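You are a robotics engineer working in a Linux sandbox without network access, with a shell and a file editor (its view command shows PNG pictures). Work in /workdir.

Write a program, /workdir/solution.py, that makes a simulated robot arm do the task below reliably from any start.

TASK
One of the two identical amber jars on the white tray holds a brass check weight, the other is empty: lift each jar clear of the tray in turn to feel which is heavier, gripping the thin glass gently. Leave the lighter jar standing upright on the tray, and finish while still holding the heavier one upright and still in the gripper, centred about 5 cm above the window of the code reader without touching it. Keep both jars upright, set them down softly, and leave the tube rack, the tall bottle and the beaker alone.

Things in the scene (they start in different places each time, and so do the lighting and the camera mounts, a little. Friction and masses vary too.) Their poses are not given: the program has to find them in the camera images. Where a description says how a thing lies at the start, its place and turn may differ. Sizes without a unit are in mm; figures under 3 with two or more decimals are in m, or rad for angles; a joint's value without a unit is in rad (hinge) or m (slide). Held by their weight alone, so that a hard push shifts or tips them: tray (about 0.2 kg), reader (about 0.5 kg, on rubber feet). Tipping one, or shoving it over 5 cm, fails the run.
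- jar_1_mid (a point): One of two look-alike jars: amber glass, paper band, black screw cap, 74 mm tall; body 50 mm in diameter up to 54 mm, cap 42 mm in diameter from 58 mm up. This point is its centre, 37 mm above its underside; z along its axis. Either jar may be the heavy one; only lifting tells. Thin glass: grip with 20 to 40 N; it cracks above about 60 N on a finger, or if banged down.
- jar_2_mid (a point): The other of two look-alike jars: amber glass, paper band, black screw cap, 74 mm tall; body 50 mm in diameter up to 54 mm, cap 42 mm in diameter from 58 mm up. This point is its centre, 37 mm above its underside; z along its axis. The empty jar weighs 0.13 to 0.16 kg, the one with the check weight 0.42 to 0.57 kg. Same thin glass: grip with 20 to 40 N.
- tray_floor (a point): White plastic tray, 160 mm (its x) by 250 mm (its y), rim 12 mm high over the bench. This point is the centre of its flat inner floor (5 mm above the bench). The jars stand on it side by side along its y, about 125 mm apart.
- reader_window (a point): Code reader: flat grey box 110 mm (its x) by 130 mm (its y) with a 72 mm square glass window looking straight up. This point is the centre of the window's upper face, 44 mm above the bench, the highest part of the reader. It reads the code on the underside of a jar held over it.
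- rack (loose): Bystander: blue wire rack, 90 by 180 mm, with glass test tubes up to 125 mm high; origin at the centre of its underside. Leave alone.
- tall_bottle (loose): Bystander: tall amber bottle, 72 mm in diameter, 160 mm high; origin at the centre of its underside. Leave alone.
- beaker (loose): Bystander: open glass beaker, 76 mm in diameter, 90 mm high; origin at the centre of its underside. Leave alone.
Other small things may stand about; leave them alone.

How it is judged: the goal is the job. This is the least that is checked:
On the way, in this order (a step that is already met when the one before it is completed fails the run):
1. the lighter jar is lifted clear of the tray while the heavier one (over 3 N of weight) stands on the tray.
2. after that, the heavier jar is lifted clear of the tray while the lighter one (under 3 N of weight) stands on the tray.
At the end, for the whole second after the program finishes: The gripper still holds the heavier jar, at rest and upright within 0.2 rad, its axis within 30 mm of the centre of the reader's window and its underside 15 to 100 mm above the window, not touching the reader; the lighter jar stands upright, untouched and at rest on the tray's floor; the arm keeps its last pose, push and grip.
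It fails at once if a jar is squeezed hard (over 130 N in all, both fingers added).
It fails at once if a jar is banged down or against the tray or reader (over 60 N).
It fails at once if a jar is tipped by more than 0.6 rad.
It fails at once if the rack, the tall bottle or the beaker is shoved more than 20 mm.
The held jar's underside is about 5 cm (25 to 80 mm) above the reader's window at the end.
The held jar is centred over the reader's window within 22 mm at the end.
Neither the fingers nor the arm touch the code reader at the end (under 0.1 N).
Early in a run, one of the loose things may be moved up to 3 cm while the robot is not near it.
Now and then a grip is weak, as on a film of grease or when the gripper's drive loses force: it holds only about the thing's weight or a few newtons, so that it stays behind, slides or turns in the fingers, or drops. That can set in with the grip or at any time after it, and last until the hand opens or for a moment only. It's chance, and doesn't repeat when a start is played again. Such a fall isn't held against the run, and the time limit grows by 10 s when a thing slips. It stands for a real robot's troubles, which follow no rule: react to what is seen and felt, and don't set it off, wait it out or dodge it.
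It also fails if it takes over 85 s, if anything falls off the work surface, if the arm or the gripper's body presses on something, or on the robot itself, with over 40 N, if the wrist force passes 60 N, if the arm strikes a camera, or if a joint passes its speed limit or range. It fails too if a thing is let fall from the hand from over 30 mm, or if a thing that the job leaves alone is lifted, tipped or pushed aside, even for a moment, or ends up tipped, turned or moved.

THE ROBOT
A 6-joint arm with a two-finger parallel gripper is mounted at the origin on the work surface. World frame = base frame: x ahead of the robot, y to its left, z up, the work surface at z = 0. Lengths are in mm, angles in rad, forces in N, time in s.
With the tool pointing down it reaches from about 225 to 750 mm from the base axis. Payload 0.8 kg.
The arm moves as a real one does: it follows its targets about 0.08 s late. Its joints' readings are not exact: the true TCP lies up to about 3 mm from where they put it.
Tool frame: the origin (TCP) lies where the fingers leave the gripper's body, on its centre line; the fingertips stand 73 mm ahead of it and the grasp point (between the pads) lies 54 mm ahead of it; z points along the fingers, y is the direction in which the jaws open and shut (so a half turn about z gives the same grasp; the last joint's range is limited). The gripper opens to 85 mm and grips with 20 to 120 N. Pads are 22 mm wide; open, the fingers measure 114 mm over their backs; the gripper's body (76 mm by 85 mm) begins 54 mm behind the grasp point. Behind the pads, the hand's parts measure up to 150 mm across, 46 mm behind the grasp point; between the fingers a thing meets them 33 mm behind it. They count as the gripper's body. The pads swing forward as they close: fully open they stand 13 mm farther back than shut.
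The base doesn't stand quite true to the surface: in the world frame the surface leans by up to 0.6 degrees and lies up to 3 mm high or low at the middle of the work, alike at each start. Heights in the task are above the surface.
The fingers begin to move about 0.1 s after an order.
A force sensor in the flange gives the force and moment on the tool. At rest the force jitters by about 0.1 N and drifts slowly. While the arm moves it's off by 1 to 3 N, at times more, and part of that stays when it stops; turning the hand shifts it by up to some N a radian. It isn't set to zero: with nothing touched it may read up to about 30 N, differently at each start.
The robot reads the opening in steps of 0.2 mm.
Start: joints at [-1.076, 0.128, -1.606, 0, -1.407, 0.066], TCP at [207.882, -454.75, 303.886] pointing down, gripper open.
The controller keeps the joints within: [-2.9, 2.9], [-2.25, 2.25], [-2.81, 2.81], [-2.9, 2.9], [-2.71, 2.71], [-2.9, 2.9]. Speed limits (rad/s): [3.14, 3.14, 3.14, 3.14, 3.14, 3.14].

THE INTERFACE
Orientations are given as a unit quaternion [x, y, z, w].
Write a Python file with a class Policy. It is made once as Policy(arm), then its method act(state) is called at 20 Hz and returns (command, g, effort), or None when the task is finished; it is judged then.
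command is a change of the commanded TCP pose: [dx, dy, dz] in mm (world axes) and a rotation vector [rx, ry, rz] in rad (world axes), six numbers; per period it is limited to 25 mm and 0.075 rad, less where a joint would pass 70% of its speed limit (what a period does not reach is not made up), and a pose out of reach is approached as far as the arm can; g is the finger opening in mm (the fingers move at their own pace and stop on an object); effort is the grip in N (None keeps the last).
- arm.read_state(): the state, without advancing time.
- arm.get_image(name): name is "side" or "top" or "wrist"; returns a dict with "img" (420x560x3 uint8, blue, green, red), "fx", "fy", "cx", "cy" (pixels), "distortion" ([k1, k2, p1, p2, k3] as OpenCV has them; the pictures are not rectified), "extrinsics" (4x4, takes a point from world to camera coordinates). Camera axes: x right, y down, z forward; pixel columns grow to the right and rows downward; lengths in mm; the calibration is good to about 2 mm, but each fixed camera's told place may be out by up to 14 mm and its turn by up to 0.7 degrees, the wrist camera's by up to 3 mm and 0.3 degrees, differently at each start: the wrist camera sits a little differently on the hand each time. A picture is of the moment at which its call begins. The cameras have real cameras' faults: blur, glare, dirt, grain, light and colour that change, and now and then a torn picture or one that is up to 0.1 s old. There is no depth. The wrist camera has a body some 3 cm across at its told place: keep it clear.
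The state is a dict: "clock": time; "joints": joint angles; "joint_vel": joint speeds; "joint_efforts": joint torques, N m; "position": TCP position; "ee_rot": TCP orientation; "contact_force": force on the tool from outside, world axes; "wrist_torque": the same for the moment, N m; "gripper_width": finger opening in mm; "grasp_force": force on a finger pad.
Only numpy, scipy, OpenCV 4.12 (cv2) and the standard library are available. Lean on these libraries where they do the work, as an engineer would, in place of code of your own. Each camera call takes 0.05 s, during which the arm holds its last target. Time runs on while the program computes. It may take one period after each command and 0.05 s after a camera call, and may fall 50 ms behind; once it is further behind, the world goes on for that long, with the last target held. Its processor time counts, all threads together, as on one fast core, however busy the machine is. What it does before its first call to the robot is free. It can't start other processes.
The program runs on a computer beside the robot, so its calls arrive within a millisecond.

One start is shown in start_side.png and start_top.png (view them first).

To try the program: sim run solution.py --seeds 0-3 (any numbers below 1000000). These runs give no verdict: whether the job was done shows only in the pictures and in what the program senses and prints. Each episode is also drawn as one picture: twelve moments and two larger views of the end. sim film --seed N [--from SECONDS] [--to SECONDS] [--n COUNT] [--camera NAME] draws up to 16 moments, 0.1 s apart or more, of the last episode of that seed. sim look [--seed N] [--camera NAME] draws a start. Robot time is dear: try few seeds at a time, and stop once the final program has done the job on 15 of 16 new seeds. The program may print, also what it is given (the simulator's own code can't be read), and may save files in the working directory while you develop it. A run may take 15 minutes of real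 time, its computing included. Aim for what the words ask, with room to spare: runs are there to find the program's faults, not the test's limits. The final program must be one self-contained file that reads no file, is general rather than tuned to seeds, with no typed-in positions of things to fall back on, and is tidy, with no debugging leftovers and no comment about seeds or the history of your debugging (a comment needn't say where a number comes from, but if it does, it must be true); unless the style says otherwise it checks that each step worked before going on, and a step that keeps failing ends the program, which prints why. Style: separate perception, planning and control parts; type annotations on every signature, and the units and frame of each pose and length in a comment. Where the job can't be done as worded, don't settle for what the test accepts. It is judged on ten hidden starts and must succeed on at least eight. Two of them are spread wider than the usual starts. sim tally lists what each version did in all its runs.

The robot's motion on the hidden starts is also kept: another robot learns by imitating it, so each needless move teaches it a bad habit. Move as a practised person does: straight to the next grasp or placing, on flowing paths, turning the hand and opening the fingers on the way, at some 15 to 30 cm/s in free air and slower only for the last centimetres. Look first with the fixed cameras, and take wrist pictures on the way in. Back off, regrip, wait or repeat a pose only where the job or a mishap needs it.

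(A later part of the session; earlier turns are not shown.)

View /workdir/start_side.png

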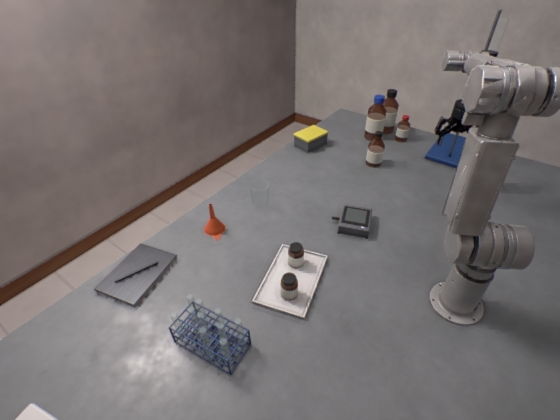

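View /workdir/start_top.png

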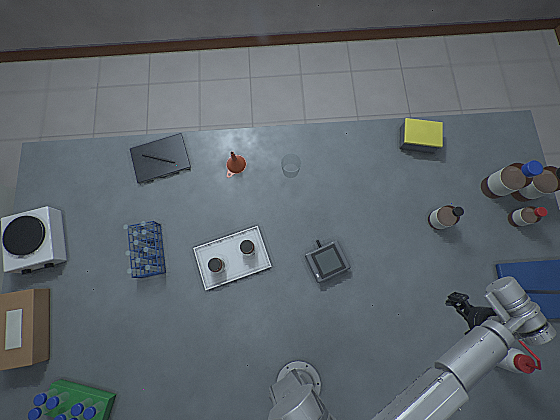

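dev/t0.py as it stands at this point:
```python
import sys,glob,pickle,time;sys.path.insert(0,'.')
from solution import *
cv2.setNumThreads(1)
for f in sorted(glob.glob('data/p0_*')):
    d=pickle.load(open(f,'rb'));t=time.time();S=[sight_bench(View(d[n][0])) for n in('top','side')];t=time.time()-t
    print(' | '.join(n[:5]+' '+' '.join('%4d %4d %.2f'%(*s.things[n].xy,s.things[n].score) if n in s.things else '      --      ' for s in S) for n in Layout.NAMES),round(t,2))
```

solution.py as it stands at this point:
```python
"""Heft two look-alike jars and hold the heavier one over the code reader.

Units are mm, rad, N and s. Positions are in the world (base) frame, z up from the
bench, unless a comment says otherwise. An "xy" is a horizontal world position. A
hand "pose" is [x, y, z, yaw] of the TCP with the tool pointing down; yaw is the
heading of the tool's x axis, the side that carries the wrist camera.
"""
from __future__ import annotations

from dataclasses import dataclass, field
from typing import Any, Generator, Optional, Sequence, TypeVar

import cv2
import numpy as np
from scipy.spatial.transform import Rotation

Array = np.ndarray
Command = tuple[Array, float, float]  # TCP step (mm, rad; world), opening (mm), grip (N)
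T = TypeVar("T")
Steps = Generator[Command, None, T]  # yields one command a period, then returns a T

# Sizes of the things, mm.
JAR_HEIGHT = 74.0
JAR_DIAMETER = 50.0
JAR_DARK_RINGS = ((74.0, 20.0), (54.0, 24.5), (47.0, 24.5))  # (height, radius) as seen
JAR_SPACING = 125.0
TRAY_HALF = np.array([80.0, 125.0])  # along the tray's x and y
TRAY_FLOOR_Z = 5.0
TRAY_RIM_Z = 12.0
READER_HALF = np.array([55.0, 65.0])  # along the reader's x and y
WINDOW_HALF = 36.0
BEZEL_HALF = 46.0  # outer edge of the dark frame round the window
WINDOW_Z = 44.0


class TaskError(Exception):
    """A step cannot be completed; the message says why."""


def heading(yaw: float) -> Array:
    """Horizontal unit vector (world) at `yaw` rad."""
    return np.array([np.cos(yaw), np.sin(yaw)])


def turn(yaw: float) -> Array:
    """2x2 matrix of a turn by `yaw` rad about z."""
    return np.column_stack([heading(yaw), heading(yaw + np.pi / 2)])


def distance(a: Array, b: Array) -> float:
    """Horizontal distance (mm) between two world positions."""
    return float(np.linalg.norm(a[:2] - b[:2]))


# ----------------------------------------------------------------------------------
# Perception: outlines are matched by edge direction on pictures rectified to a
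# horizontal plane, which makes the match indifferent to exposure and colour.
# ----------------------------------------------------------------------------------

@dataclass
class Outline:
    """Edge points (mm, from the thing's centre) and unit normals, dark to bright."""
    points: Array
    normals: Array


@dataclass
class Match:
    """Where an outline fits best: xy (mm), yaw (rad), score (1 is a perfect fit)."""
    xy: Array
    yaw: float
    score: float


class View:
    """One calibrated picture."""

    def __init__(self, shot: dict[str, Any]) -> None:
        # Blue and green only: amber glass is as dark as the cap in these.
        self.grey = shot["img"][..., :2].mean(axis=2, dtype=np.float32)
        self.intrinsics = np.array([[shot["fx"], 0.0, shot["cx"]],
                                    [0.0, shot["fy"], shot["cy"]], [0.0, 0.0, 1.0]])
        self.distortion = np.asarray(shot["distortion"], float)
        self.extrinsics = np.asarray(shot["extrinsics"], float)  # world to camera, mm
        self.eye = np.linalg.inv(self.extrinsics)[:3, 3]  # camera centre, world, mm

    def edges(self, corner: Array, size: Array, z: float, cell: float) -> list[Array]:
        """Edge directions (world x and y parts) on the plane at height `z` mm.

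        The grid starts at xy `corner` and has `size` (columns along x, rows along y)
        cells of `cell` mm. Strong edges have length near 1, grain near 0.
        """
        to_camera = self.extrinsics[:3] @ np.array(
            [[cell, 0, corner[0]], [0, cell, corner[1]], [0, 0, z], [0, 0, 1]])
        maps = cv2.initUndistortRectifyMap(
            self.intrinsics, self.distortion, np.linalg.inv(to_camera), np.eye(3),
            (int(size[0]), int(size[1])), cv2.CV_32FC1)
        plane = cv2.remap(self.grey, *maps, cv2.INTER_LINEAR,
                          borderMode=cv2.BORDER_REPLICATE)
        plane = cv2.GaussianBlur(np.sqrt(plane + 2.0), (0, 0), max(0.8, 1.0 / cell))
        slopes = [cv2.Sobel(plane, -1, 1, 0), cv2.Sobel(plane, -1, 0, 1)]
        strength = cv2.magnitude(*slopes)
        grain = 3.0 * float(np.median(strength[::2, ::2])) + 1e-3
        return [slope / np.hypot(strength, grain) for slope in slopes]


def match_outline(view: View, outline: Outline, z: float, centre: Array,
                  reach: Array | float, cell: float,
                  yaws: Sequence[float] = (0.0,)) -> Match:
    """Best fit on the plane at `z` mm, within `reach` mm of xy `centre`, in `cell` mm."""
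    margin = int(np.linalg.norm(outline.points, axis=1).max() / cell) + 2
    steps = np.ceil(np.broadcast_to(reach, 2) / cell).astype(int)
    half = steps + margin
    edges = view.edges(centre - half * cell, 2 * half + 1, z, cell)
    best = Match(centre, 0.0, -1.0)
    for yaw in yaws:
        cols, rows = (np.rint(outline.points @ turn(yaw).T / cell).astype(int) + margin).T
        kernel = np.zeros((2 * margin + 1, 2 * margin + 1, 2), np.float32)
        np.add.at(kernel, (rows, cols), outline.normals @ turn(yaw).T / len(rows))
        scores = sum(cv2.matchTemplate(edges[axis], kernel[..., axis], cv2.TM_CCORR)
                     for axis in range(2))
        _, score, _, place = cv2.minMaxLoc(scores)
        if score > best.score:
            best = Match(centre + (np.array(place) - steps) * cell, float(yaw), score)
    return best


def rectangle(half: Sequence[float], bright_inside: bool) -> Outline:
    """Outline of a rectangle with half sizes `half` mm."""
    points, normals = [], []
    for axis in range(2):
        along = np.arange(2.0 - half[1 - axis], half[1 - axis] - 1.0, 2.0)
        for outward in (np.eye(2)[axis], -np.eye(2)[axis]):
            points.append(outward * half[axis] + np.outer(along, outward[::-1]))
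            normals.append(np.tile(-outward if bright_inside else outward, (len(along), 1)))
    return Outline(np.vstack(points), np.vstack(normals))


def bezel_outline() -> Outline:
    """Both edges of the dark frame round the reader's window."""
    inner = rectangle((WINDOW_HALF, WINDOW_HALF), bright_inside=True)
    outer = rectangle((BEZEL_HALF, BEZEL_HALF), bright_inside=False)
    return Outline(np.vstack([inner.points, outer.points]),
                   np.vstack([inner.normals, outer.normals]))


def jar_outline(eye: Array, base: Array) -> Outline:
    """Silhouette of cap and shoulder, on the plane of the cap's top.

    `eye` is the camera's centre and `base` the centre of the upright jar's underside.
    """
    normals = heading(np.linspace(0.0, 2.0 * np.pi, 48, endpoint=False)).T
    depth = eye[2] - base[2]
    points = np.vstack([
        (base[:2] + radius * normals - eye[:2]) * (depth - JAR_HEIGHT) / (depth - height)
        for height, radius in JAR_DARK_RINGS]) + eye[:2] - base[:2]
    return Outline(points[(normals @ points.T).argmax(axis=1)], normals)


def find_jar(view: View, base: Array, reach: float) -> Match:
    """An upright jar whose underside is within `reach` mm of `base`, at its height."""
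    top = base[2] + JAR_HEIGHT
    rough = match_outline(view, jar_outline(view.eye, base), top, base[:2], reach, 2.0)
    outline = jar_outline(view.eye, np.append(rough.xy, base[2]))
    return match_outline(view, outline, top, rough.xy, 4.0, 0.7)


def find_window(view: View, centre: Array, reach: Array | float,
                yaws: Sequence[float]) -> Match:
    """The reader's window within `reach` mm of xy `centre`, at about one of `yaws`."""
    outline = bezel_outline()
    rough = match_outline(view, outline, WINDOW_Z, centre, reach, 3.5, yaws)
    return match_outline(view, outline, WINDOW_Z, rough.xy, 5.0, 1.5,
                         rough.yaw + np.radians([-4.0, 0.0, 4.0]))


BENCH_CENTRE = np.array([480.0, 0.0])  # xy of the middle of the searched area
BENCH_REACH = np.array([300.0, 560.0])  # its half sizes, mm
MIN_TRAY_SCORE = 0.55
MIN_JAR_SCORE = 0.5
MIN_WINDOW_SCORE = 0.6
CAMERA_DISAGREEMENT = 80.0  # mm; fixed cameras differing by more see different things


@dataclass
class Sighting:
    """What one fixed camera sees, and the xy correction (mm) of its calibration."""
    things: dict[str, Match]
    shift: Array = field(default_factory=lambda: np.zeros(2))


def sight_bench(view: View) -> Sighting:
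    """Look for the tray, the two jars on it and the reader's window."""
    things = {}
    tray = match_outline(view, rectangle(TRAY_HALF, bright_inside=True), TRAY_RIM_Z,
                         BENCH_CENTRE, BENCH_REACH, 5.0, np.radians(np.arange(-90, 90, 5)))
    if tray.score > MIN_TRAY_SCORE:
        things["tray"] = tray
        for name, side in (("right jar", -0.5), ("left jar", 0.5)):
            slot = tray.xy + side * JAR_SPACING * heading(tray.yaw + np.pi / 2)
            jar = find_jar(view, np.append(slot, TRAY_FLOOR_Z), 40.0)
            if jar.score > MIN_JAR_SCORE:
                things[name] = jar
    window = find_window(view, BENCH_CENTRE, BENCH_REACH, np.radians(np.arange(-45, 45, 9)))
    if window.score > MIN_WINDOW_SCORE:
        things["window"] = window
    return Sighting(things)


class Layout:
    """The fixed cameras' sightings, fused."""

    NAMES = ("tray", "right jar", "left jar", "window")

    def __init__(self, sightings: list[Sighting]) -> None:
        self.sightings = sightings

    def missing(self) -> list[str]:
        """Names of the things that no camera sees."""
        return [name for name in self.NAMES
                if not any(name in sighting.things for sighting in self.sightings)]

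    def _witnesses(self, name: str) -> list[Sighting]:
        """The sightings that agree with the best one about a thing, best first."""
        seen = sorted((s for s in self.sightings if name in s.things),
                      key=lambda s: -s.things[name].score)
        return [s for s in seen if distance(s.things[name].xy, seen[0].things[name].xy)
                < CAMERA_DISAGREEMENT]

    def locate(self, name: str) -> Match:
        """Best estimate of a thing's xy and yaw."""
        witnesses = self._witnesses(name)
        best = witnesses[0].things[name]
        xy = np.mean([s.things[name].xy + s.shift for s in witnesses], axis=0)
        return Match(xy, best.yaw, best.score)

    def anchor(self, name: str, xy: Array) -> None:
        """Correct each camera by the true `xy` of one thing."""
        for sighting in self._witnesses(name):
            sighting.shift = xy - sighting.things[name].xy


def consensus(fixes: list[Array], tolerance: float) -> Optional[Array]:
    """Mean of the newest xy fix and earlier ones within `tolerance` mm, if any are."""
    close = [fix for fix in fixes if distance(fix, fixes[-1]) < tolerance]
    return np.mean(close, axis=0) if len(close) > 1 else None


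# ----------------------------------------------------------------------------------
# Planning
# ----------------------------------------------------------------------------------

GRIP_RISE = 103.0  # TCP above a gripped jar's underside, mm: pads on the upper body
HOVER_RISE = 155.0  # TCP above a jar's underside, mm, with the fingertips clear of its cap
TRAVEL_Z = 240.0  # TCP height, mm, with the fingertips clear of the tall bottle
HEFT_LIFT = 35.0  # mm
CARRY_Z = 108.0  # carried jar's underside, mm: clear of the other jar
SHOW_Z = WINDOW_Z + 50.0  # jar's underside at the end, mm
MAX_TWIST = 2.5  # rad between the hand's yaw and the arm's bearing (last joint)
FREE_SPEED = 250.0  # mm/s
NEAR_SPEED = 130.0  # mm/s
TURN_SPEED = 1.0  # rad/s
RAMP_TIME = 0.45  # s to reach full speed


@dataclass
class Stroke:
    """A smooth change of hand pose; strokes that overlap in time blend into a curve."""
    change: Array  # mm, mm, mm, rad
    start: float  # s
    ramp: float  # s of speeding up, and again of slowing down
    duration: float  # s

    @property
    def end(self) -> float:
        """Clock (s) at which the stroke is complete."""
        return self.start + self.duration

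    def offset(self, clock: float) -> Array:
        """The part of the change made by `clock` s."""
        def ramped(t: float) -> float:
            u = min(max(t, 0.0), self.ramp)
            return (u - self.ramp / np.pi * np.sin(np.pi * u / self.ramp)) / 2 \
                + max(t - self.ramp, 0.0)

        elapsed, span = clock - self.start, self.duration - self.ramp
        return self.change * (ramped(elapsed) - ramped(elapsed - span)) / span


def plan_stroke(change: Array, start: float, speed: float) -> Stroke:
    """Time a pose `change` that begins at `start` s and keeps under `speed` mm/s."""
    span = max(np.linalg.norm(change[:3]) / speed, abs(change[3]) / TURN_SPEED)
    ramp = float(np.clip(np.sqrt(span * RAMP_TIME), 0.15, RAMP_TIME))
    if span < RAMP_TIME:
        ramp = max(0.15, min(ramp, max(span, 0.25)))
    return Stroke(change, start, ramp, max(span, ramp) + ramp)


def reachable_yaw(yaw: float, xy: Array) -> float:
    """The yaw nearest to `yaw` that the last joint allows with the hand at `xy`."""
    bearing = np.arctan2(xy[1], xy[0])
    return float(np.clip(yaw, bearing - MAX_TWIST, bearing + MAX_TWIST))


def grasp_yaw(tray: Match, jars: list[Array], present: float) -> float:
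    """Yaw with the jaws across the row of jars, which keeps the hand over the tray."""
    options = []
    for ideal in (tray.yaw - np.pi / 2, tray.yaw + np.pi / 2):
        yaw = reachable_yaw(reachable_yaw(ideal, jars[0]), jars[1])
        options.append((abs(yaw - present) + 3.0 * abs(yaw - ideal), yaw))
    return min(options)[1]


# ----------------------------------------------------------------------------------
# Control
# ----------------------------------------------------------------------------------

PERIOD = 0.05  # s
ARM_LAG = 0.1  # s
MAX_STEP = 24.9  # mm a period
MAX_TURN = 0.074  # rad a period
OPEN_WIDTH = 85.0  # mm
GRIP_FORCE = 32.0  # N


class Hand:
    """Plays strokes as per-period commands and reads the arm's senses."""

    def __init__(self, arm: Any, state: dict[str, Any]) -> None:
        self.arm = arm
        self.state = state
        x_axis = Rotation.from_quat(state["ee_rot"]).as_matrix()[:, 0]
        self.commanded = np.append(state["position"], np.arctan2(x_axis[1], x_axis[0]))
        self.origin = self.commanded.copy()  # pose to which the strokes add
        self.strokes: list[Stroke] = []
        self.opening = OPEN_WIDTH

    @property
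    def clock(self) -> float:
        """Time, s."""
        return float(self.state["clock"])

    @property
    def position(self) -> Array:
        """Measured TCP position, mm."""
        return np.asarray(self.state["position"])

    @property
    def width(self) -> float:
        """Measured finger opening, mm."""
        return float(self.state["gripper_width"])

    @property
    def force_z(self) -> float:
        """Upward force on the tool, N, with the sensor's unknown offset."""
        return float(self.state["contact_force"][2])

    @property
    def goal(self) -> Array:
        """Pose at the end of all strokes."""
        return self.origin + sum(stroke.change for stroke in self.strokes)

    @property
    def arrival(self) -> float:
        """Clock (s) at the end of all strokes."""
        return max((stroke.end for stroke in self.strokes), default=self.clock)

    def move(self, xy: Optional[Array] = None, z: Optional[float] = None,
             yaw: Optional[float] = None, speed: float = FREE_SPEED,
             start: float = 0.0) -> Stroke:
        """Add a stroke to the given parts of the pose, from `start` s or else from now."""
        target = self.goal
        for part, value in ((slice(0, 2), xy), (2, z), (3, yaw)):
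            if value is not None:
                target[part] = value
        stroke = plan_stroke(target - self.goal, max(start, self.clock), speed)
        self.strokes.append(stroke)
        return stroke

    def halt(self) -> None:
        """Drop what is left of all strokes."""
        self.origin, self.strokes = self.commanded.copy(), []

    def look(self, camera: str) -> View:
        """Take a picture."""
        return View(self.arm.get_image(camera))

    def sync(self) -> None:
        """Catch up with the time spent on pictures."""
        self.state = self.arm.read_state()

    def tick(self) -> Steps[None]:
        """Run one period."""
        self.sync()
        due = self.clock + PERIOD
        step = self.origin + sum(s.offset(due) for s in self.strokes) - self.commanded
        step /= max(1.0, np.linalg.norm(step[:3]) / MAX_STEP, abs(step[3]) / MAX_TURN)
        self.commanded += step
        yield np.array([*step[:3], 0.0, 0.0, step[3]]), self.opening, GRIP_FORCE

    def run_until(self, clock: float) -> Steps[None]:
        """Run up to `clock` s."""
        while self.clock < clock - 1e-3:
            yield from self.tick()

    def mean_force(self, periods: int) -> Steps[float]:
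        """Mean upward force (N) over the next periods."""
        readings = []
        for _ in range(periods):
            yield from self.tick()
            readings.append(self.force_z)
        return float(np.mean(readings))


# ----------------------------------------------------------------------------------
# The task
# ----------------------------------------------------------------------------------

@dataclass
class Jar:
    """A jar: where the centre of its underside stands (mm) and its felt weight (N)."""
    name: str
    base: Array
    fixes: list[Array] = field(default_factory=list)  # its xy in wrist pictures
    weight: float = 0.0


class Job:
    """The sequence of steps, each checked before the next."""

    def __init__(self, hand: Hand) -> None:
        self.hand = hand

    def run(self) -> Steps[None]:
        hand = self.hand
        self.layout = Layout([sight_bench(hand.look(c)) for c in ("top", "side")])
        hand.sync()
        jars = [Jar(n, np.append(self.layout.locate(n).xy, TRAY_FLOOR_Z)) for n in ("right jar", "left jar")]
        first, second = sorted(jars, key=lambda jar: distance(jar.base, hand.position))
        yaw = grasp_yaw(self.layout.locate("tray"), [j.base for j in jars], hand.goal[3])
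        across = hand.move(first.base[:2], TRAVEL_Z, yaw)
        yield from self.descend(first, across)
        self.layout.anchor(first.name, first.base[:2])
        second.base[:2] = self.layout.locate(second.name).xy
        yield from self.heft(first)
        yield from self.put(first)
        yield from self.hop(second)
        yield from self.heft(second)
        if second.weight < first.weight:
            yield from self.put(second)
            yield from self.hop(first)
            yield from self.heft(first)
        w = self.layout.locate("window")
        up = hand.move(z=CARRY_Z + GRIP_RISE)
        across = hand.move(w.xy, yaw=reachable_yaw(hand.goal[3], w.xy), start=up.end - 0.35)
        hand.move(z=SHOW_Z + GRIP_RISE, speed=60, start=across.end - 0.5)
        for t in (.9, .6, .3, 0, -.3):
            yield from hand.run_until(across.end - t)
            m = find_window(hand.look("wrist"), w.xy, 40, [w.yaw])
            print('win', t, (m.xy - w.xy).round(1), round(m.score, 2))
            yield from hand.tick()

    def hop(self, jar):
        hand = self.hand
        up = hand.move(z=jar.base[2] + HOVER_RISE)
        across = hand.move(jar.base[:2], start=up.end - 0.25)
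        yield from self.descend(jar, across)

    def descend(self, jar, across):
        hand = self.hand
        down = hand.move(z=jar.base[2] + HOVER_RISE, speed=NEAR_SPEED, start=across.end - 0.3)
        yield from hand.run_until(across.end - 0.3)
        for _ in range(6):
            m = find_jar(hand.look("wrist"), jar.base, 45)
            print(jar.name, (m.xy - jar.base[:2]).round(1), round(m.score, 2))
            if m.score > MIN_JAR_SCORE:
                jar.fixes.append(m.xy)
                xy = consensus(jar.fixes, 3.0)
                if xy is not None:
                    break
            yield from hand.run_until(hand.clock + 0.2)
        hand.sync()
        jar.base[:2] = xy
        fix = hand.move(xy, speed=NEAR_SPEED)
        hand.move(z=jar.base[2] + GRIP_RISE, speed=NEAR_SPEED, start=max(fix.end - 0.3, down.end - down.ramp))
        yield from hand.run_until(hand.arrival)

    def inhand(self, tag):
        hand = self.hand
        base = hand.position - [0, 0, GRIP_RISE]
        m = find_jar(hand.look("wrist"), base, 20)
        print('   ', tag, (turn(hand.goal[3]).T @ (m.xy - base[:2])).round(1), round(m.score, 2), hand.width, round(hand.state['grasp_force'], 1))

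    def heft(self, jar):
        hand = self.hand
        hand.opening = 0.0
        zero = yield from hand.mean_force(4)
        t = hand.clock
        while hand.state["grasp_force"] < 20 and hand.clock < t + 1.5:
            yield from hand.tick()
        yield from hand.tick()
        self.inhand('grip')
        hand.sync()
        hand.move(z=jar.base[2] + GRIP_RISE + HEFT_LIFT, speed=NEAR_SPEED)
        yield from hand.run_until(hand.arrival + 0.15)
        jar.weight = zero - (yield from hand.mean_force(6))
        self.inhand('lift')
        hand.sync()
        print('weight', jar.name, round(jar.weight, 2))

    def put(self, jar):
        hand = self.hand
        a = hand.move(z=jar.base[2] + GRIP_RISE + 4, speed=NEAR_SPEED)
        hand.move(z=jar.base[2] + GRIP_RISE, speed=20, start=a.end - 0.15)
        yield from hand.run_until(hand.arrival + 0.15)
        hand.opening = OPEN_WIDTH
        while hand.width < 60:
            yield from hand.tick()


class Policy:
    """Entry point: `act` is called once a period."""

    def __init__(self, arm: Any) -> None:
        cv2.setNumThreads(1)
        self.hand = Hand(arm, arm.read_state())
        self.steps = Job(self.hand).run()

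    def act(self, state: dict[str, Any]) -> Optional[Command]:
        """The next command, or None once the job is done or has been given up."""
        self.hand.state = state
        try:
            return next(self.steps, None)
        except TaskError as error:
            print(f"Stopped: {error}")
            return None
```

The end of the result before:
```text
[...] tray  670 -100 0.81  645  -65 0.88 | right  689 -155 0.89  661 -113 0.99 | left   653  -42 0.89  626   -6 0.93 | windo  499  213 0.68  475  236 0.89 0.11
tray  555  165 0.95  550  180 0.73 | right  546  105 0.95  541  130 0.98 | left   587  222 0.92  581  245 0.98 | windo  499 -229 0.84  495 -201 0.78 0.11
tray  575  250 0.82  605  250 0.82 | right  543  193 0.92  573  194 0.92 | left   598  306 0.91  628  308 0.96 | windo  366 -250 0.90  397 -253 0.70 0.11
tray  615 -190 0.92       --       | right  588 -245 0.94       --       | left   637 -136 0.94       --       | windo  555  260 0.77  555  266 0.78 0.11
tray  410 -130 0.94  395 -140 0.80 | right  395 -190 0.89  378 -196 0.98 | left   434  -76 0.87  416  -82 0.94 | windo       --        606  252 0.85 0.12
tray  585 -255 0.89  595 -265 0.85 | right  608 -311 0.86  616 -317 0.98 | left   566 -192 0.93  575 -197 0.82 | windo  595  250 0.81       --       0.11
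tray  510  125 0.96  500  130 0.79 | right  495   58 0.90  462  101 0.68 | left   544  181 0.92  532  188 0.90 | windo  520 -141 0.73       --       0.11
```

```bash
cd /workdir; python3 - <<'E'
s=open('solution.py').read()
s=s.replace("""        plane = cv2.GaussianBlur(np.sqrt(plane + 2.0), (0, 0), max(0.8, 1.0 / cell))
""","""        pixel = (self.eye[2] - z) / self.intrinsics[0, 0]  # mm
        blur = max(0.8 * cell, 0.7 * pixel, 1.0) / cell
        plane = cv2.GaussianBlur(np.sqrt(plane + 2.0), (0, 0), blur)
""")
s=s.replace("""    return match_outline(view, outline, WINDOW_Z, rough.xy, 5.0, 1.5,""","""    return match_outline(view, outline, WINDOW_Z, rough.xy, 20.0, 1.5,""")
open('solution.py','w').write(s)
E
python3 dev/t0.py | cut -c120-; cat solution.py dev/rec_tail.py > dev/rec.py; sim run dev/rec.py --seeds 0-3
```

```text
 592  306 0.93  593  290 0.95 0.13
 597 -269 0.91  574 -241 0.92 0.11
 485 -287 0.84  485 -264 0.89 0.11
 394  257 0.91  396  264 0.85 0.12
 499 -173 0.90  504 -159 0.84 0.11
 438  334 0.85  434  339 0.93 0.12
 513 -141 0.85  518 -134 0.90 0.12
 534  327 0.91  538  341 0.84 0.11
 522 -253 0.95  515 -262 0.88 0.11
 499  213 0.81  475  236 0.94 0.12
 497 -229 0.90  495 -201 0.92 0.11
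 366 -250 0.94  397 -253 0.84 0.12
 555  260 0.83  555  266 0.87 0.11
 629  259 0.71  606  252 0.91 0.12
 595  250 0.86       --       0.12
 520 -141 0.80  506 -129 0.75 0.11
seed 0: ran (15.7 s)
  peaks (forces smoothed over 0.04 s; joint_speed as a share of its limit): {'wrist_N': 7.67, 'joint_speed': 0.3}
  printed:
    right jar [ 1.3 -8. ] 0.98
    right jar [ 2. -8.] 0.97
        grip [ 1.5 -0.2] 0.79 48.160000000000004 33.2
        lift [ 1.5 -0.2] 0.76 48.160000000000004 33.2
    weight right jar 2.07
    left jar [ 0.  -0.7] 0.91
    left jar [0. 0.] 0.92
        grip [ 0.2 -0.7] 0.73 48.160000000000004 33.5
        lift [ 0.8 -0.5] 0.75 48.160000000000004 33.9
    weight left jar 5.26
    win 0.9 [ 0. 10.] 0.21
    win 0.6 [  5.5 -24.5] 0.6
    win 0.3 [  5.5 -26. ] 0.89
    win 0 [  7. -26.] 0.7
    win -0.3 [  7. -26.] 0.69
    /workdir/data/r_23953738544.pkl
seed 1: ran (18.8 s)
  peaks (forces smoothed over 0.04 s; joint_speed as a share of its limit): {'wrist_N': 6.91, 'joint_speed': 0.2}
  printed:
    right jar [ 12.7 -12.7] 0.93
    right jar [ 12.7 -13.4] 0.95
        grip [3.  2.4] 0.88 47.945 33.3
        lift [3.2 3.1] 0.84 47.945 33.8
    weight right jar 5.51
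    left jar [ 0.  -0.7] 0.95
    left jar [-0.7  0. ] 0.93
        grip [1.8 2.9] 0.9 48.160000000000004 33.2
        lift [1.1 3.1] 0.88 48.160000000000004 33.2
    weight left jar 2.32
    right jar [4. 0.] 0.97
    right jar [4.  0.7] 0.96
        grip [1.8 2.9] 0.88 47.945 33.4
        lift [2.4 2.7] 0.84 47.945 33.8
    weight right jar 5.37
    win 0.9 [ 1. 39.] 0.17
    win 0.6 [24. -9.] 0.35
    win 0.3 [23.  -8.5] 0.55
    win 0 [23. -7.] 0.71
    win -0.3 [24.5 -7. ] 0.71
    /workdir/data/r_23957828653.pkl
seed 2: ran (19.05 s)
  peaks (forces smoothed over 0.04 s; joint_speed as a share of its limit): {'wrist_N': 7.49, 'joint_speed': 0.28}
  printed:
    right jar [-12.1 -12. ] 0.89
    right jar [-12.  -11.4] 0.93
        grip [1.2 0.4] 0.43 48.160000000000004 33.2
        lift [2.4 0.9] 0.41 47.945 33.9
    weight right jar 5.79
    left jar [-1.3  0. ] 0.61
    left jar [ 0.  -0.6] 0.74
        grip [-0.1 -0. ] 0.48 47.945 33.2
        lift [-0.1 -0. ] 0.51 47.945 33.2
    weight left jar 2.55
    right jar [0.7 0. ] 0.93
        grip [1.2 0.4] 0.43 48.160000000000004 33.6
        lift [2.4 0.9] 0.42 47.945 33.9
    weight right jar 5.89
    win 0.9 [10.5  9. ] 0.71
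    win 0.6 [12.5  8.5] 0.94
    win 0.3 [12.5  9. ] 0.67
    win 0 [12.  7.] 0.6
    win -0.3 [12.  7.] 0.6
    /workdir/data/r_23955984419.pkl
seed 3: ran (13.25 s)
  peaks (forces smoothed over 0.04 s; joint_speed as a share of its limit): {'wrist_N': 7.38, 'joint_speed': 0.24}
  printed:
    right jar [-3.3  8. ] 0.98
    right jar [-2.7  8. ] 0.98
        grip [2.  0.4] 0.73 47.515 33.0
        lift [2.  0.4] 0.7 47.300000000000004 33.1
    weight right jar 1.8
    left jar [ 0.7 -4. ] 0.96
    left jar [ 0.7 -4. ] 0.97
        grip [0.1 0.6] 0.71 47.945 33.3
        lift [2.1 1.1] 0.77 46.655 35.8
    weight left jar 5.58
    win 0.9 [-14.   31.5] 0.16
    win 0.6 [36.5 -3.5] 0.23
    win 0.3 [ 22.5 -14. ] 0.43
    win 0 [ 22.5 -14. ] 0.57
    win -0.3 [ 22.5 -15.5] 0.58
    /workdir/data/r_23955878082.pkl
seed 0 drawn, picture: /workdir/pics/film_24_0.png
seed 1 drawn, picture: /workdir/pics/film_24_1.png
seed 2 drawn, picture: /workdir/pics/film_24_2.png
seed 3 drawn, picture: /workdir/pics/film_24_3.png
4 run
```

View /workdir/pics/film_24_0.png

```bash
cd /workdir; cat > dev/m3.py <<'E'
import pickle,glob,cv2,numpy as np,sys
rows=[]
for f in sorted(glob.glob('data/r_*'))[-4:]:
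    log,im=pickle.load(open(f,'rb'));w=[v for v in im if v['name']=='wrist']
    n=lambda o:(255*(o/np.percentile(o,99.5)).clip(0,1)**.7).astype(np.uint8)
    rows.append(np.hstack([n(cv2.resize(w[i]['img'],None,fx=.7,fy=.7,interpolation=cv2.INTER_AREA)) for i in (2,7,-3,-1)]))
cv2.imwrite('pics/m.png',np.vstack(rows))
E
python3 dev/m3.py
```

View /workdir/pics/m.png

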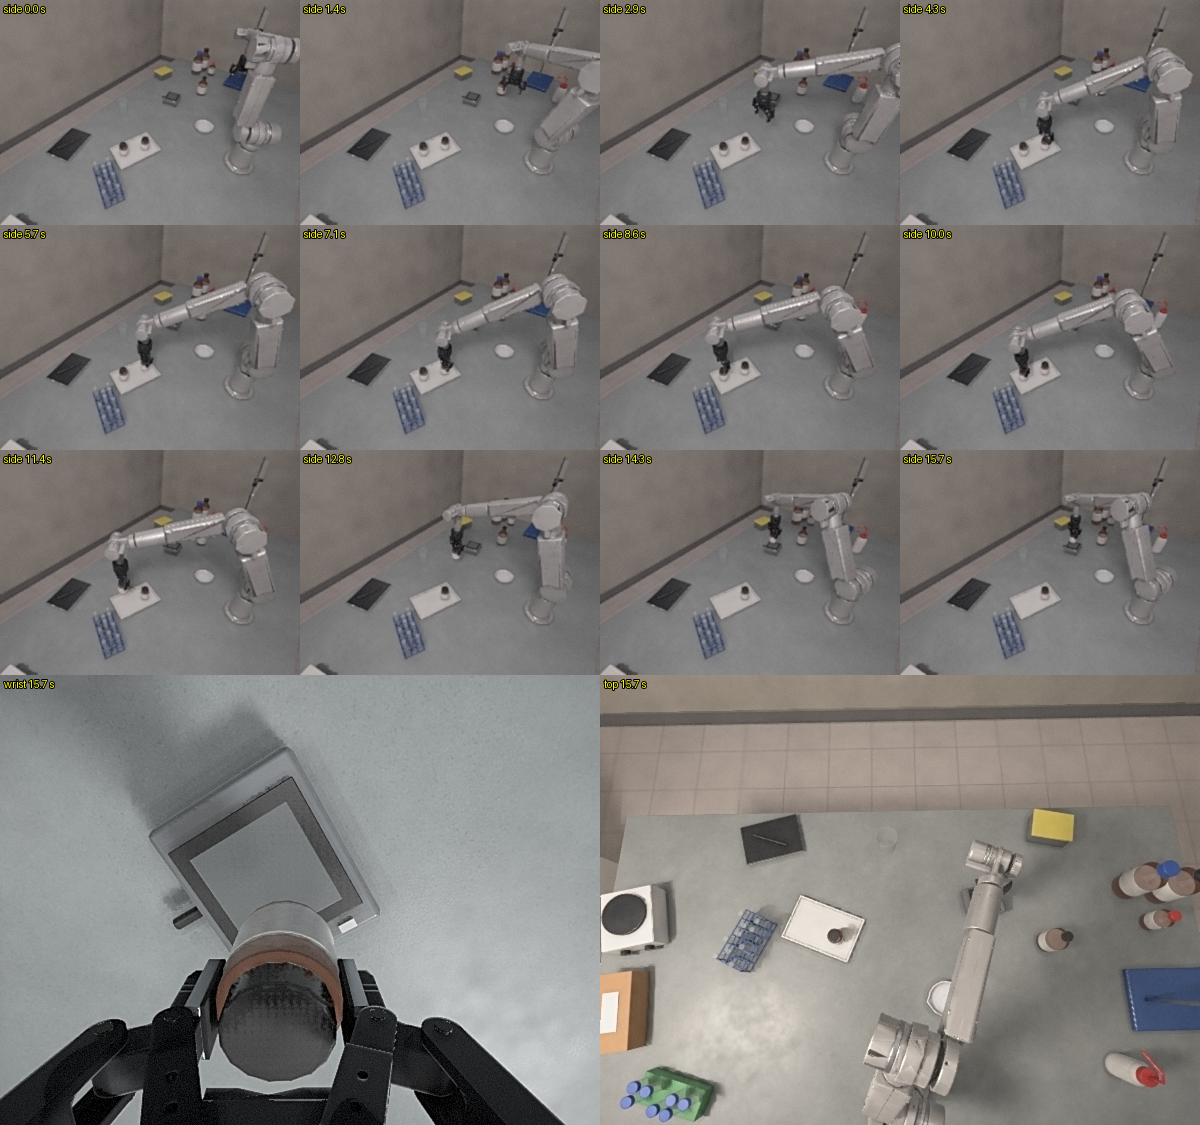

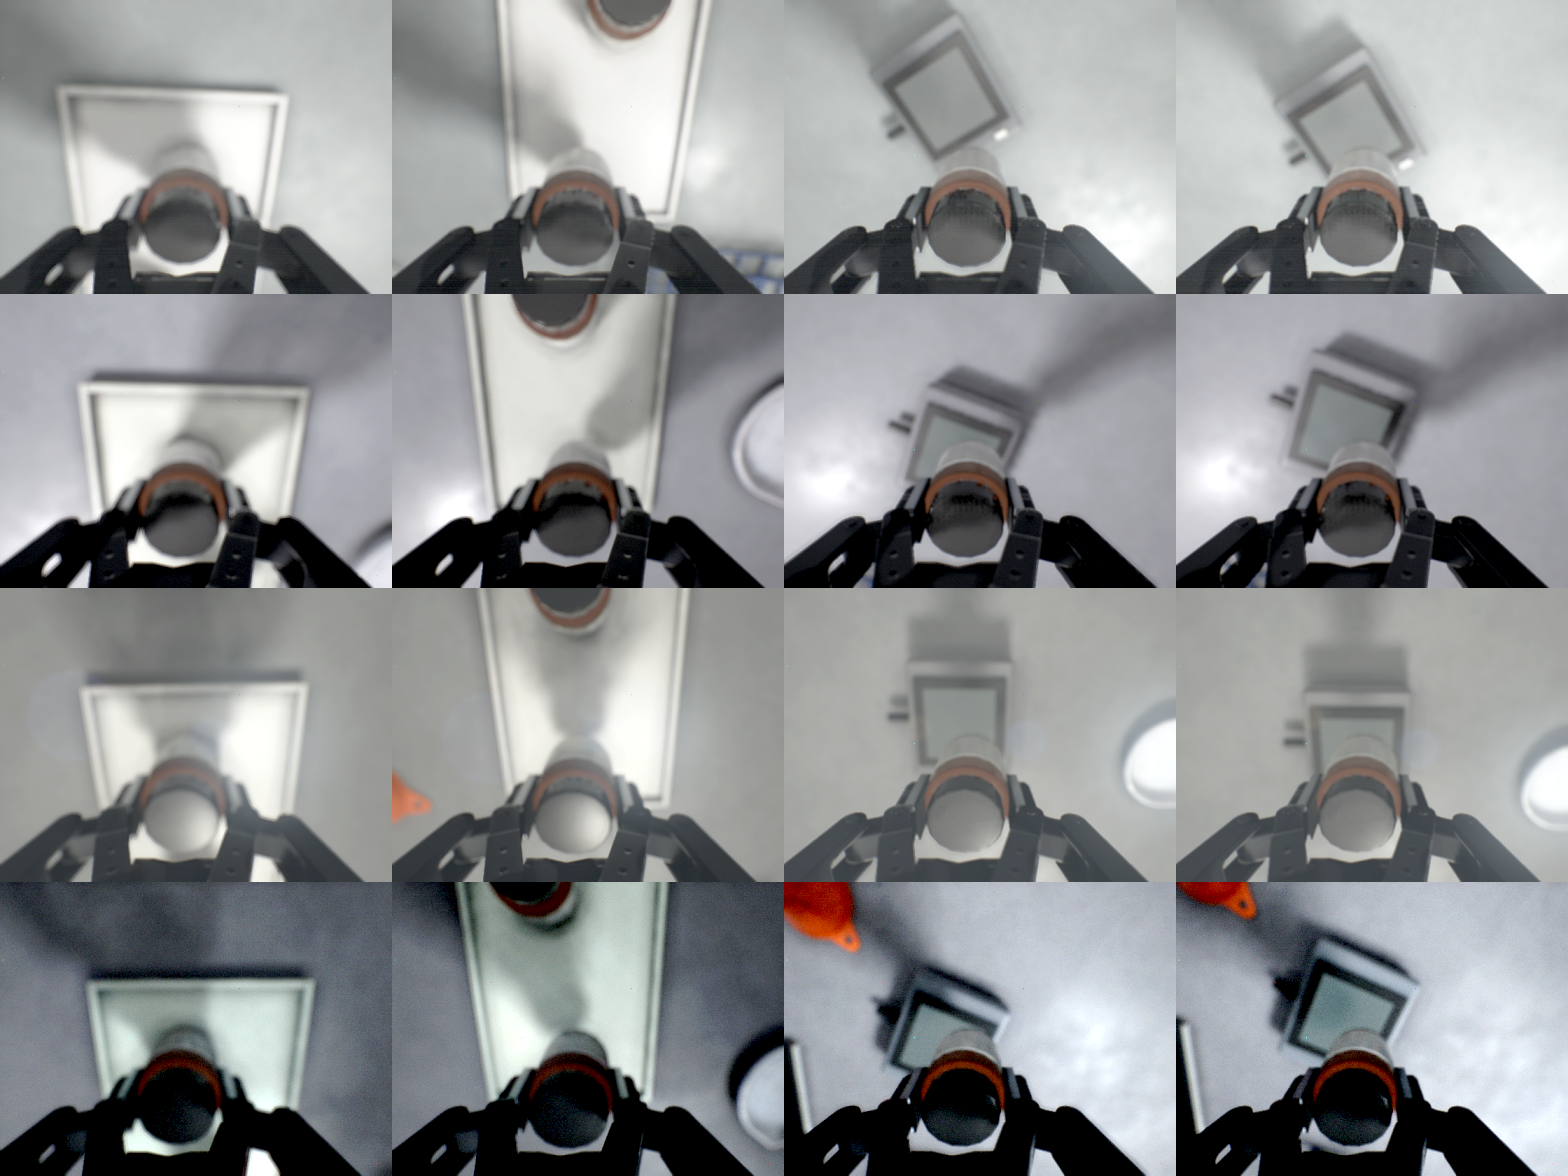

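```bash
cd /workdir; cat > dev/t1.py <<'E'
import sys,glob,pickle,time;sys.path.insert(0,'.')
from solution import *
np.set_printoptions(suppress=True,precision=1,linewidth=170)
for f in sorted(glob.glob('data/p1_*')):
    log,im,info=pickle.load(open(f,'rb'));S=[sight_bench(View(v)) for v in im[:2]];w=im[2:]
    print(f)
    for n,i in(('right jar',7),('left jar',11),('window',-1)):
        p=S[0].things[n];m=find_window(View(w[i]),p.xy,50,[p.yaw]) if i<0 else find_jar(View(w[i]),np.append(p.xy,5),45)
        print(n,m.xy,round(m.score,2),[m.xy-s.things[n].xy for s in S],np.degrees([m.yaw,p.yaw]))
f=sorted(glob.glob('data/r_*'))[1];log,im=pickle.load(open(f,'rb'))
np.set_printoptions(suppress=True,precision=2,linewidth=170)
for s in log[28:190]:print('%.2f'%s['clock'],s['position'],s['cmd'][2].round(1),s['contact_force'],round(s['gripper_width'],1),round(s['grasp_force'],1))
E
python3 dev/t1.py
```

```text
data/p1_1799223744192402157.pkl
right jar [ 479.1 -227.3] 0.98 [array([-2.,  8.]), array([-4.3,  7. ])] [0. 0.]
left jar [ 457.6 -108.7] 0.97 [array([-0.7,  6.7]), array([-3.7,  2.4])] [0. 0.]
window [414. 255.] 0.85 [array([19.5, -2. ]), array([18. , -9.5])] [-14. -14.]
data/p1_1799223744207609698.pkl
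right jar [477.2 226.8] 0.97 [array([-10.7,  -2. ]), array([ 13.3, -14.5])] [0. 0.]
left jar [549.4 331.3] 0.93 [array([-10.7,  -2.7]), array([ 15.3, -13.4])] [0. 0.]
window [ 593.5 -288.5] 0.93 [array([ -3.5, -19. ]), array([ 19., -47.])] [9. 9.]
data/p1_1799223744216457264.pkl
right jar [535.6  84.9] 0.87 [array([-12. ,  -4.7]), array([-10.7, -21.1])] [0. 0.]
left jar [575.  203.7] 0.89 [array([-12.7,  -4.7]), array([-11.4, -19. ])] [0. 0.]
window [ 486.5 -278.5] 0.86 [array([1.5, 8.5]), array([  1., -14.])] [-22. -22.]
data/p1_1799223744222475968.pkl
right jar [ 546.5 -226. ] 0.97 [array([ 12.7, -21.3]), array([11.5, -7.3])] [0. 0.]
left jar [ 480.3 -112.7] 0.94 [array([ 12. , -18.7]), array([10.1, -5.4])] [0. 0.]
window [628.5 278. ] 0.95 [array([ 36.5, -28. ]), array([ 35. , -12.5])] [-4. -4.]
1.50 [ 419.72 -284.06  254.95] 249.1 [ 0.86 -0.68 -1.15] 84.9 0.0
1.55 [ 429.31 -276.39  252.74] 246.9 [ 2.54 -2.52 -0.22] 84.9 0.0
1.60 [ 438.89 -268.73  250.52] 244.9 [ 1.51 -2.15  2.39] 84.9 0.0
1.65 [ 448.29 -261.2   248.34] 243.2 [ 0.92 -0.36  0.79] 84.9 0.0
1.70 [ 457.18 -254.07  246.24] 240.1 [ 3.18 -0.33  1.91] 84.9 0.0
1.80 [ 468.8  -244.72  243.19] 237.9 [ 1.49 -2.68  0.17] 84.9 0.0
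1.85 [ 473.96 -240.49  241.76] 235.0 [ 2.46 -1.87  0.84] 84.9 0.0
1.90 [ 479.05 -236.82  239.59] 226.5 [ 3.16 -0.73 -0.69] 84.9 0.0
2.00 [ 482.32 -234.68  235.28] 220.8 [ 2.39 -0.64  1.77] 84.9 0.0
2.05 [ 482.85 -234.9   231.51] 214.5 [ 1.51 -0.73  1.24] 84.9 0.0
2.10 [ 482.83 -234.67  225.07] 208.1 [ 1.38 -1.45  1.02] 84.9 0.0
2.15 [ 481.72 -233.3   217.89] 201.6 [ 1.87 -0.92  1.5 ] 84.9 0.0
2.20 [ 480.37 -231.15  210.78] 195.1 [2.17 0.23 0.02] 84.9 0.0
2.25 [ 479.39 -229.03  203.99] 188.6 [ 2.99 -0.21  0.91] 84.9 0.0
2.30 [ 478.92 -227.58  197.49] 182.0 [ 3.45 -0.71  0.53] 84.9 0.0
2.35 [ 478.9  -227.    191.11] 175.4 [2.98 0.69 0.52] 84.9 0.0
2.40 [ 479.11 -226.95  184.67] 168.6 [ 2.44 -1.44  2.32] 84.9 0.0
2.45 [ 479.32 -227.03  178.09] 161.6 [ 2.13 -1.06  0.78] 84.9 0.0
2.50 [ 479.43 -227.08  171.3 ] 154.5 [ 2.38 -1.29  0.6 ] 84.9 0.0
2.55 [ 479.46 -227.09  164.32] 147.3 [ 1.55 -1.01  1.3 ] 84.9 0.0
2.60 [ 479.45 -227.09  157.18] 140.2 [ 2.91 -0.12 -0.43] 84.9 0.0
2.65 [ 479.42 -227.07  149.96] 133.3 [ 3.36 -0.08 -1.16] 84.9 0.0
2.70 [ 479.37 -227.06  142.77] 126.9 [ 3.12 -0.29 -1.21] 84.9 0.0
2.75 [ 479.32 -227.04  135.78] 121.1 [ 3.27 -0.63  0.44] 84.9 0.0
2.80 [ 479.27 -227.03  129.15] 116.1 [ 2.61 -1.59  0.04] 84.9 0.0
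2.85 [ 479.23 -227.    123.04] 112.4 [ 3.64 -0.64  0.58] 84.9 0.0
2.90 [ 479.17 -226.98  117.72] 109.9 [ 2.09 -0.6  -0.92] 84.9 0.0
2.95 [ 479.12 -226.96  113.49] 108.6 [ 2.04 -0.61 -0.76] 84.9 0.0
3.00 [ 479.07 -226.94  110.53] 108.1 [ 2.18 -0.81 -0.42] 84.9 0.0
3.05 [ 479.1  -226.95  108.86] 108.0 [ 2.49 -0.73  0.13] 84.9 0.0
3.10 [ 479.21 -227.    108.27] 108.0 [ 2.22 -0.77  0.13] 84.9 0.0
3.15 [ 479.31 -227.03  108.26] 108.0 [ 2.87 -0.72  0.49] 84.9 0.0
3.20 [ 479.32 -227.04  108.26] 108.0 [ 2.85 -0.55  0.52] 84.9 0.0
3.25 [ 479.32 -227.04  108.26] 108.0 [ 2.82 -0.5   0.38] 79.3 0.0
3.30 [ 479.32 -227.03  108.26] 108.0 [ 2.76 -0.77  0.43] 72.9 0.0
3.35 [ 479.32 -227.04  108.26] 108.0 [ 2.69 -0.73  0.5 ] 65.8 0.0
3.40 [ 479.34 -226.99  108.26] 108.0 [ 2.72 -0.82  0.26] 58.5 0.0
3.45 [ 479.34 -226.97  108.27] 108.0 [ 2.73 -0.69  1.45] 51.2 1.0
3.50 [ 479.62 -227.08  108.6 ] 108.0 [ 3.29 -0.53  3.22] 47.5 32.9
3.55 [ 479.65 -227.08  108.63] 108.2 [ 2.91 -0.64  1.05] 47.5 33.0
3.65 [ 479.65 -227.08  108.63] 109.4 [ 2.9  -0.81  0.67] 47.5 33.0
3.70 [ 479.64 -227.08  108.64] 112.3 [ 2.82 -0.67  0.08] 47.5 33.0
3.75 [ 479.53 -227.03  108.97] 117.0 [ 3.02 -0.12 -1.41] 47.3 33.1
3.80 [ 478.85 -226.76  110.41] 123.0 [ 3.04  0.24 -2.6 ] 47.3 33.1
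3.85 [ 478.15 -226.48  113.82] 129.5 [ 1.49 -0.72 -3.08] 47.3 33.1
3.90 [ 478.08 -226.45  119.42] 135.3 [ 2.66 -0.47 -2.32] 47.3 33.1
3.95 [ 478.54 -226.63  126.38] 139.6 [ 2.68  0.21 -1.5 ] 47.3 33.1
4.00 [ 479.15 -226.88  133.4 ] 142.0 [ 3.33 -1.62 -0.6 ] 47.3 33.1
4.05 [ 479.69 -227.09  139.2 ] 142.9 [ 1.96 -1.11 -0.33] 47.3 33.1
4.10 [ 480.02 -227.22  142.92] 143.0 [ 2.38 -0.77 -0.11] 47.3 33.1
4.15 [ 480.06 -227.24  144.46] 143.0 [ 2.83 -0.91 -1.52] 47.3 33.1
4.20 [ 479.9  -227.18  144.52] 143.0 [ 2.65 -0.49 -2.12] 47.3 33.1
4.25 [ 479.88 -227.17  144.53] 143.0 [ 2.37 -0.24 -1.92] 47.3 33.1
4.30 [ 479.86 -227.16  144.39] 143.0 [ 2.59 -0.42 -1.53] 47.3 33.1
4.35 [ 479.81 -227.14  144.22] 143.0 [ 1.94 -0.82 -1.95] 47.3 33.1
4.40 [ 479.76 -227.13  144.05] 143.0 [ 2.16 -0.81 -1.35] 47.3 33.1
4.45 [ 479.74 -227.12  143.93] 143.0 [ 1.93 -0.82 -1.25] 47.3 33.1
4.50 [ 479.72 -227.11  143.85] 143.0 [ 1.83 -0.79 -1.27] 47.3 33.1
4.55 [ 479.71 -227.1   143.79] 143.0 [ 1.98 -0.76 -1.19] 47.3 33.1
4.60 [ 479.7  -227.1   143.76] 142.8 [ 2.08 -1.04 -1.05] 47.3 33.1
4.70 [ 479.59 -227.06  143.63] 141.5 [ 1.92 -0.46 -0.84] 47.3 33.1
4.75 [ 479.5  -227.02  143.45] 138.4 [ 2.3  -0.68 -1.04] 47.3 33.1
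4.80 [ 479.34 -226.95  142.67] 133.5 [ 1.96 -0.16 -1.23] 47.3 33.1
4.85 [ 479.52 -227.02  140.52] 127.5 [ 2.08  0.42 -1.22] 47.3 33.1
4.90 [ 479.8  -227.13  136.5 ] 121.5 [ 1.82  0.14 -0.94] 47.3 33.1
4.95 [ 479.79 -227.13  130.77] 116.6 [ 1.   -0.23 -1.08] 47.3 33.1
5.00 [ 479.49 -227.02  124.23] 113.5 [ 2.69 -1.06 -1.82] 47.3 33.1
5.05 [ 479.03 -226.83  118.17] 112.0 [ 3.14 -1.11 -2.28] 47.3 33.1
5.10 [ 478.65 -226.64  113.71] 111.4 [ 2.4  -1.57 -2.01] 47.3 33.1
5.15 [ 478.51 -226.57  111.34] 110.8 [ 2.52 -0.52 -2.  ] 47.3 33.1
5.20 [ 478.69 -226.65  110.68] 110.0 [ 2.39 -0.39 -1.89] 47.3 33.1
5.25 [ 478.99 -226.76  110.65] 109.2 [ 2.48 -0.37 -1.37] 47.3 33.1
5.30 [ 479.3  -226.89  110.56] 108.6 [ 2.48 -0.09 -1.57] 47.3 33.1
5.35 [ 479.57 -226.99  110.23] 108.2 [ 2.84 -0.15 -1.3 ] 47.3 33.1
5.40 [ 479.71 -227.06  109.71] 108.0 [ 2.53 -0.42 -0.97] 47.3 33.1
5.45 [ 479.67 -227.04  109.16] 108.0 [ 2.96 -0.58 -0.86] 47.3 33.1
5.50 [ 479.57 -227.    108.75] 108.0 [ 2.51 -0.75 -1.48] 47.3 33.1
5.55 [ 479.54 -226.98  108.64] 108.0 [ 2.95 -0.58  0.27] 47.3 33.3
5.60 [ 479.53 -226.98  108.63] 108.0 [ 2.78 -0.62  0.25] 47.3 33.3
5.65 [ 479.53 -226.98  108.63] 108.0 [ 3.   -0.38  0.21] 47.3 33.3
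5.70 [ 479.53 -226.98  108.63] 108.0 [ 2.78 -0.38  0.14] 47.3 33.3
5.75 [ 479.54 -226.98  108.64] 108.0 [ 2.94 -0.34  0.3 ] 47.3 33.3
5.80 [ 479.57 -227.    108.63] 108.0 [ 3.24 -0.59  0.45] 53.3 0.0
5.85 [ 479.58 -227.    108.62] 108.3 [ 3.14 -0.42  0.29] 60.4 0.0
5.90 [ 479.58 -227.    108.62] 110.5 [ 2.82 -0.38  0.32] 67.7 0.0
5.95 [ 479.58 -227.    108.62] 115.7 [ 3.2  -0.6   0.08] 74.6 0.0
6.00 [ 479.22 -226.86  109.25] 123.9 [ 2.1  -0.31 -1.2 ] 81.1 0.0
6.05 [ 478.37 -226.52  112.25] 134.0 [ 1.93 -0.77 -0.71] 84.9 0.0
6.10 [ 477.9  -226.33  118.84] 144.1 [ 2.77 -1.19 -1.59] 84.9 0.0
6.15 [ 478.09 -226.41  128.42] 152.3 [ 1.98 -1.42 -0.88] 84.9 0.0
6.20 [ 478.55 -226.6   139.18] 157.5 [ 1.74 -2.4   0.11] 84.9 0.0
6.25 [ 478.91 -226.53  149.1 ] 159.7 [ 2.17 -0.08  1.11] 84.9 0.0
6.30 [ 479.06 -225.31  156.43] 160.0 [ 2.36 -1.16  1.42] 84.9 0.0
6.35 [ 479.03 -222.37  160.63] 160.0 [ 2.3  -0.34  0.06] 84.9 0.0
6.40 [ 478.22 -217.13  161.87] 160.0 [ 3.5  -0.86 -0.51] 84.9 0.0
6.45 [ 476.24 -209.36  161.23] 160.0 [ 3.15 -2.46  0.05] 84.9 0.0
6.50 [ 473.94 -199.61  160.24] 160.0 [ 2.11 -1.59  0.57] 84.9 0.0
6.55 [ 471.6  -188.43  159.7 ] 160.0 [ 1.73 -0.95 -0.71] 84.9 0.0
6.60 [ 469.29 -176.35  159.59] 160.0 [ 3.14 -1.16  2.34] 84.9 0.0
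6.65 [ 467.01 -163.92  159.67] 160.0 [ 3.    0.75 -0.6 ] 84.9 0.0
6.70 [ 464.77 -151.57  159.8 ] 160.0 [ 2.47  0.83 -0.53] 84.9 0.0
6.75 [ 462.61 -139.8   159.89] 160.0 [4.13 0.8  0.91] 84.9 0.0
6.85 [ 459.68 -124.06  160.12] 160.0 [ 1.91 -2.69 -0.72] 84.9 0.0
6.90 [ 458.89 -116.71  160.17] 160.0 [ 3.14 -0.11 -0.82] 84.9 0.0
6.95 [ 457.5  -109.88  160.12] 159.9 [ 2.2   0.7  -0.61] 84.9 0.0
7.05 [ 456.65 -105.41  160.28] 159.4 [ 2.67 -1.08  0.41] 84.9 0.0
7.10 [ 456.81 -105.39  160.28] 157.9 [ 2.55 -1.49  0.26] 84.9 0.0
7.15 [ 456.96 -105.63  160.12] 155.3 [ 3.1  -0.92 -0.11] 84.9 0.0
7.20 [ 457.14 -106.59  159.16] 151.4 [ 2.71 -0.72  0.73] 84.9 0.0
7.25 [ 457.59 -107.94  157.2 ] 146.4 [ 2.74 -0.76  0.82] 84.9 0.0
7.30 [ 458.2  -109.09  154.07] 140.4 [ 2.35 -0.78  0.27] 84.9 0.0
7.35 [ 458.41 -109.67  149.43] 134.0 [ 2.24 -0.63  1.04] 84.9 0.0
7.40 [ 458.23 -109.8   143.53] 127.6 [ 2.23 -0.33  0.11] 84.9 0.0
7.45 [ 457.9  -109.75  136.88] 121.6 [ 2.09 -0.07  0.92] 84.9 0.0
7.50 [ 457.57 -109.69  130.06] 116.6 [ 4.1  -0.61  0.66] 84.9 0.0
7.55 [ 457.3  -109.67  123.61] 112.7 [ 3.01 -1.13 -0.93] 84.9 0.0
7.60 [ 457.12 -109.66  118.01] 110.1 [ 2.23 -0.87  0.53] 84.9 0.0
7.65 [ 457.01 -109.64  113.58] 108.6 [ 2.45 -0.89  0.35] 84.9 0.0
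7.70 [ 457.   -109.65  110.52] 108.1 [ 2.42 -0.94  0.03] 84.9 0.0
7.75 [ 457.08 -109.66  108.78] 108.0 [ 2.18 -0.5  -0.26] 84.9 0.0
7.80 [ 457.22 -109.69  108.14] 108.0 [ 2.15 -1.06 -0.12] 84.9 0.0
7.85 [ 457.35 -109.72  108.12] 108.0 [ 2.56 -0.61  0.24] 84.9 0.0
7.90 [ 457.37 -109.73  108.12] 108.0 [ 2.27 -0.44  0.29] 84.9 0.0
7.95 [ 457.36 -109.73  108.12] 108.0 [ 2.25 -0.48  0.12] 79.3 0.0
8.00 [ 457.36 -109.73  108.12] 108.0 [ 2.43 -0.39  0.22] 72.9 0.0
8.05 [ 457.36 -109.73  108.12] 108.0 [ 2.46 -0.54  0.16] 65.8 0.0
8.10 [ 457.37 -109.73  108.12] 108.0 [ 2.54 -0.47  0.01] 58.5 0.0
8.15 [ 457.36 -109.73  108.14] 108.0 [ 2.76 -0.43  0.5 ] 51.2 0.5
8.20 [ 457.58 -109.82  108.52] 108.0 [ 1.98 -0.41  0.04] 47.9 32.8
8.25 [ 457.57 -109.81  108.53] 108.2 [ 2.55 -0.36 -0.55] 47.9 33.3
8.35 [ 457.57 -109.81  108.53] 109.4 [ 2.63 -0.53 -0.54] 47.9 33.3
8.40 [ 457.57 -109.81  108.57] 112.3 [ 2.46 -0.87 -0.96] 47.3 22.2
8.45 [ 457.5  -109.78  109.02] 117.0 [ 3.43 -0.55 -1.77] 47.7 11.0
8.50 [ 457.15 -109.69  110.74] 123.0 [ 4.05 -1.07 -4.64] 47.1 23.3
8.55 [ 456.13 -109.51  113.9 ] 129.5 [ 2.88 -0.74 -6.93] 46.7 35.7
8.60 [ 455.48 -109.39  119.05] 135.3 [ 2.24 -0.13 -6.1 ] 46.7 35.7
8.65 [ 455.8  -109.43  125.76] 139.6 [ 2.8   0.32 -4.81] 46.7 35.7
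8.70 [ 456.66 -109.54  132.79] 142.0 [ 2.59 -0.18 -4.63] 46.7 35.8
8.75 [ 457.51 -109.63  138.72] 142.9 [ 2.22 -0.08 -4.75] 46.7 35.8
8.80 [ 458.05 -109.68  142.6 ] 143.0 [ 2.13 -0.45 -3.94] 46.7 35.8
8.85 [ 458.18 -109.68  144.25] 143.0 [ 2.57 -0.54 -4.65] 46.7 35.8
8.90 [ 457.99 -109.64  144.34] 143.0 [ 2.02 -0.56 -6.3 ] 46.7 35.8
8.95 [ 457.95 -109.61  144.32] 143.0 [ 2.17 -0.36 -5.54] 46.7 35.8
9.00 [ 457.93 -109.59  144.2 ] 143.0 [ 2.87 -0.6  -5.66] 46.7 35.8
9.05 [ 457.89 -109.59  144.03] 143.0 [ 2.42  0.01 -5.84] 46.7 35.8
9.10 [ 457.86 -109.58  143.89] 143.0 [ 2.77 -0.14 -5.42] 46.7 35.8
9.15 [ 457.84 -109.58  143.8 ] 143.0 [ 2.46 -0.55 -5.28] 46.7 35.8
9.20 [ 457.82 -109.57  143.73] 143.0 [ 2.35 -0.48 -5.55] 46.7 35.8
9.25 [ 457.79 -109.57  143.69] 143.0 [ 2.06 -0.37 -5.13] 46.7 35.8
9.30 [ 457.78 -109.57  143.67] 143.3 [ 2.15 -0.29 -4.98] 46.7 35.8
9.40 [ 457.77 -109.56  143.65] 145.6 [ 2.15 -0.48 -5.17] 46.7 35.8
9.45 [ 457.64 -109.54  143.65] 151.1 [ 2.34 -0.82 -5.03] 46.7 35.8
9.50 [ 456.94 -109.41  144.22] 160.0 [ 3.28 -1.48 -5.62] 46.7 35.7
9.55 [ 455.96 -109.2   147.3 ] 171.5 [ 2.23 -1.24 -7.21] 46.7 35.7
9.60 [ 455.45 -109.09  154.29] 183.9 [ 1.95 -0.89 -6.54] 46.7 35.7
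9.65 [ 455.53 -109.05  164.78] 195.2 [ 1.5  -1.53 -6.59] 46.7 35.7
9.70 [ 455.91 -108.52  177.35] 203.8 [ 2.41 -2.25 -5.2 ] 46.7 35.7
9.75 [ 456.24 -106.88  189.98] 208.8 [ 3.82 -1.51 -3.5 ] 46.7 35.8
9.80 [ 456.28 -103.56  200.64] 210.8 [ 2.1  -1.64 -2.28] 46.7 35.8
9.85 [455.82 -98.18 207.93] 211.0 [ 3.01 -3.67 -2.66] 46.7 35.8
9.90 [455.06 -90.57 211.79] 211.0 [ 2.92 -3.21 -2.52] 46.7 35.8
9.95 [453.6  -80.95 212.81] 211.0 [ 3.55 -2.41 -3.54] 46.7 35.8
```

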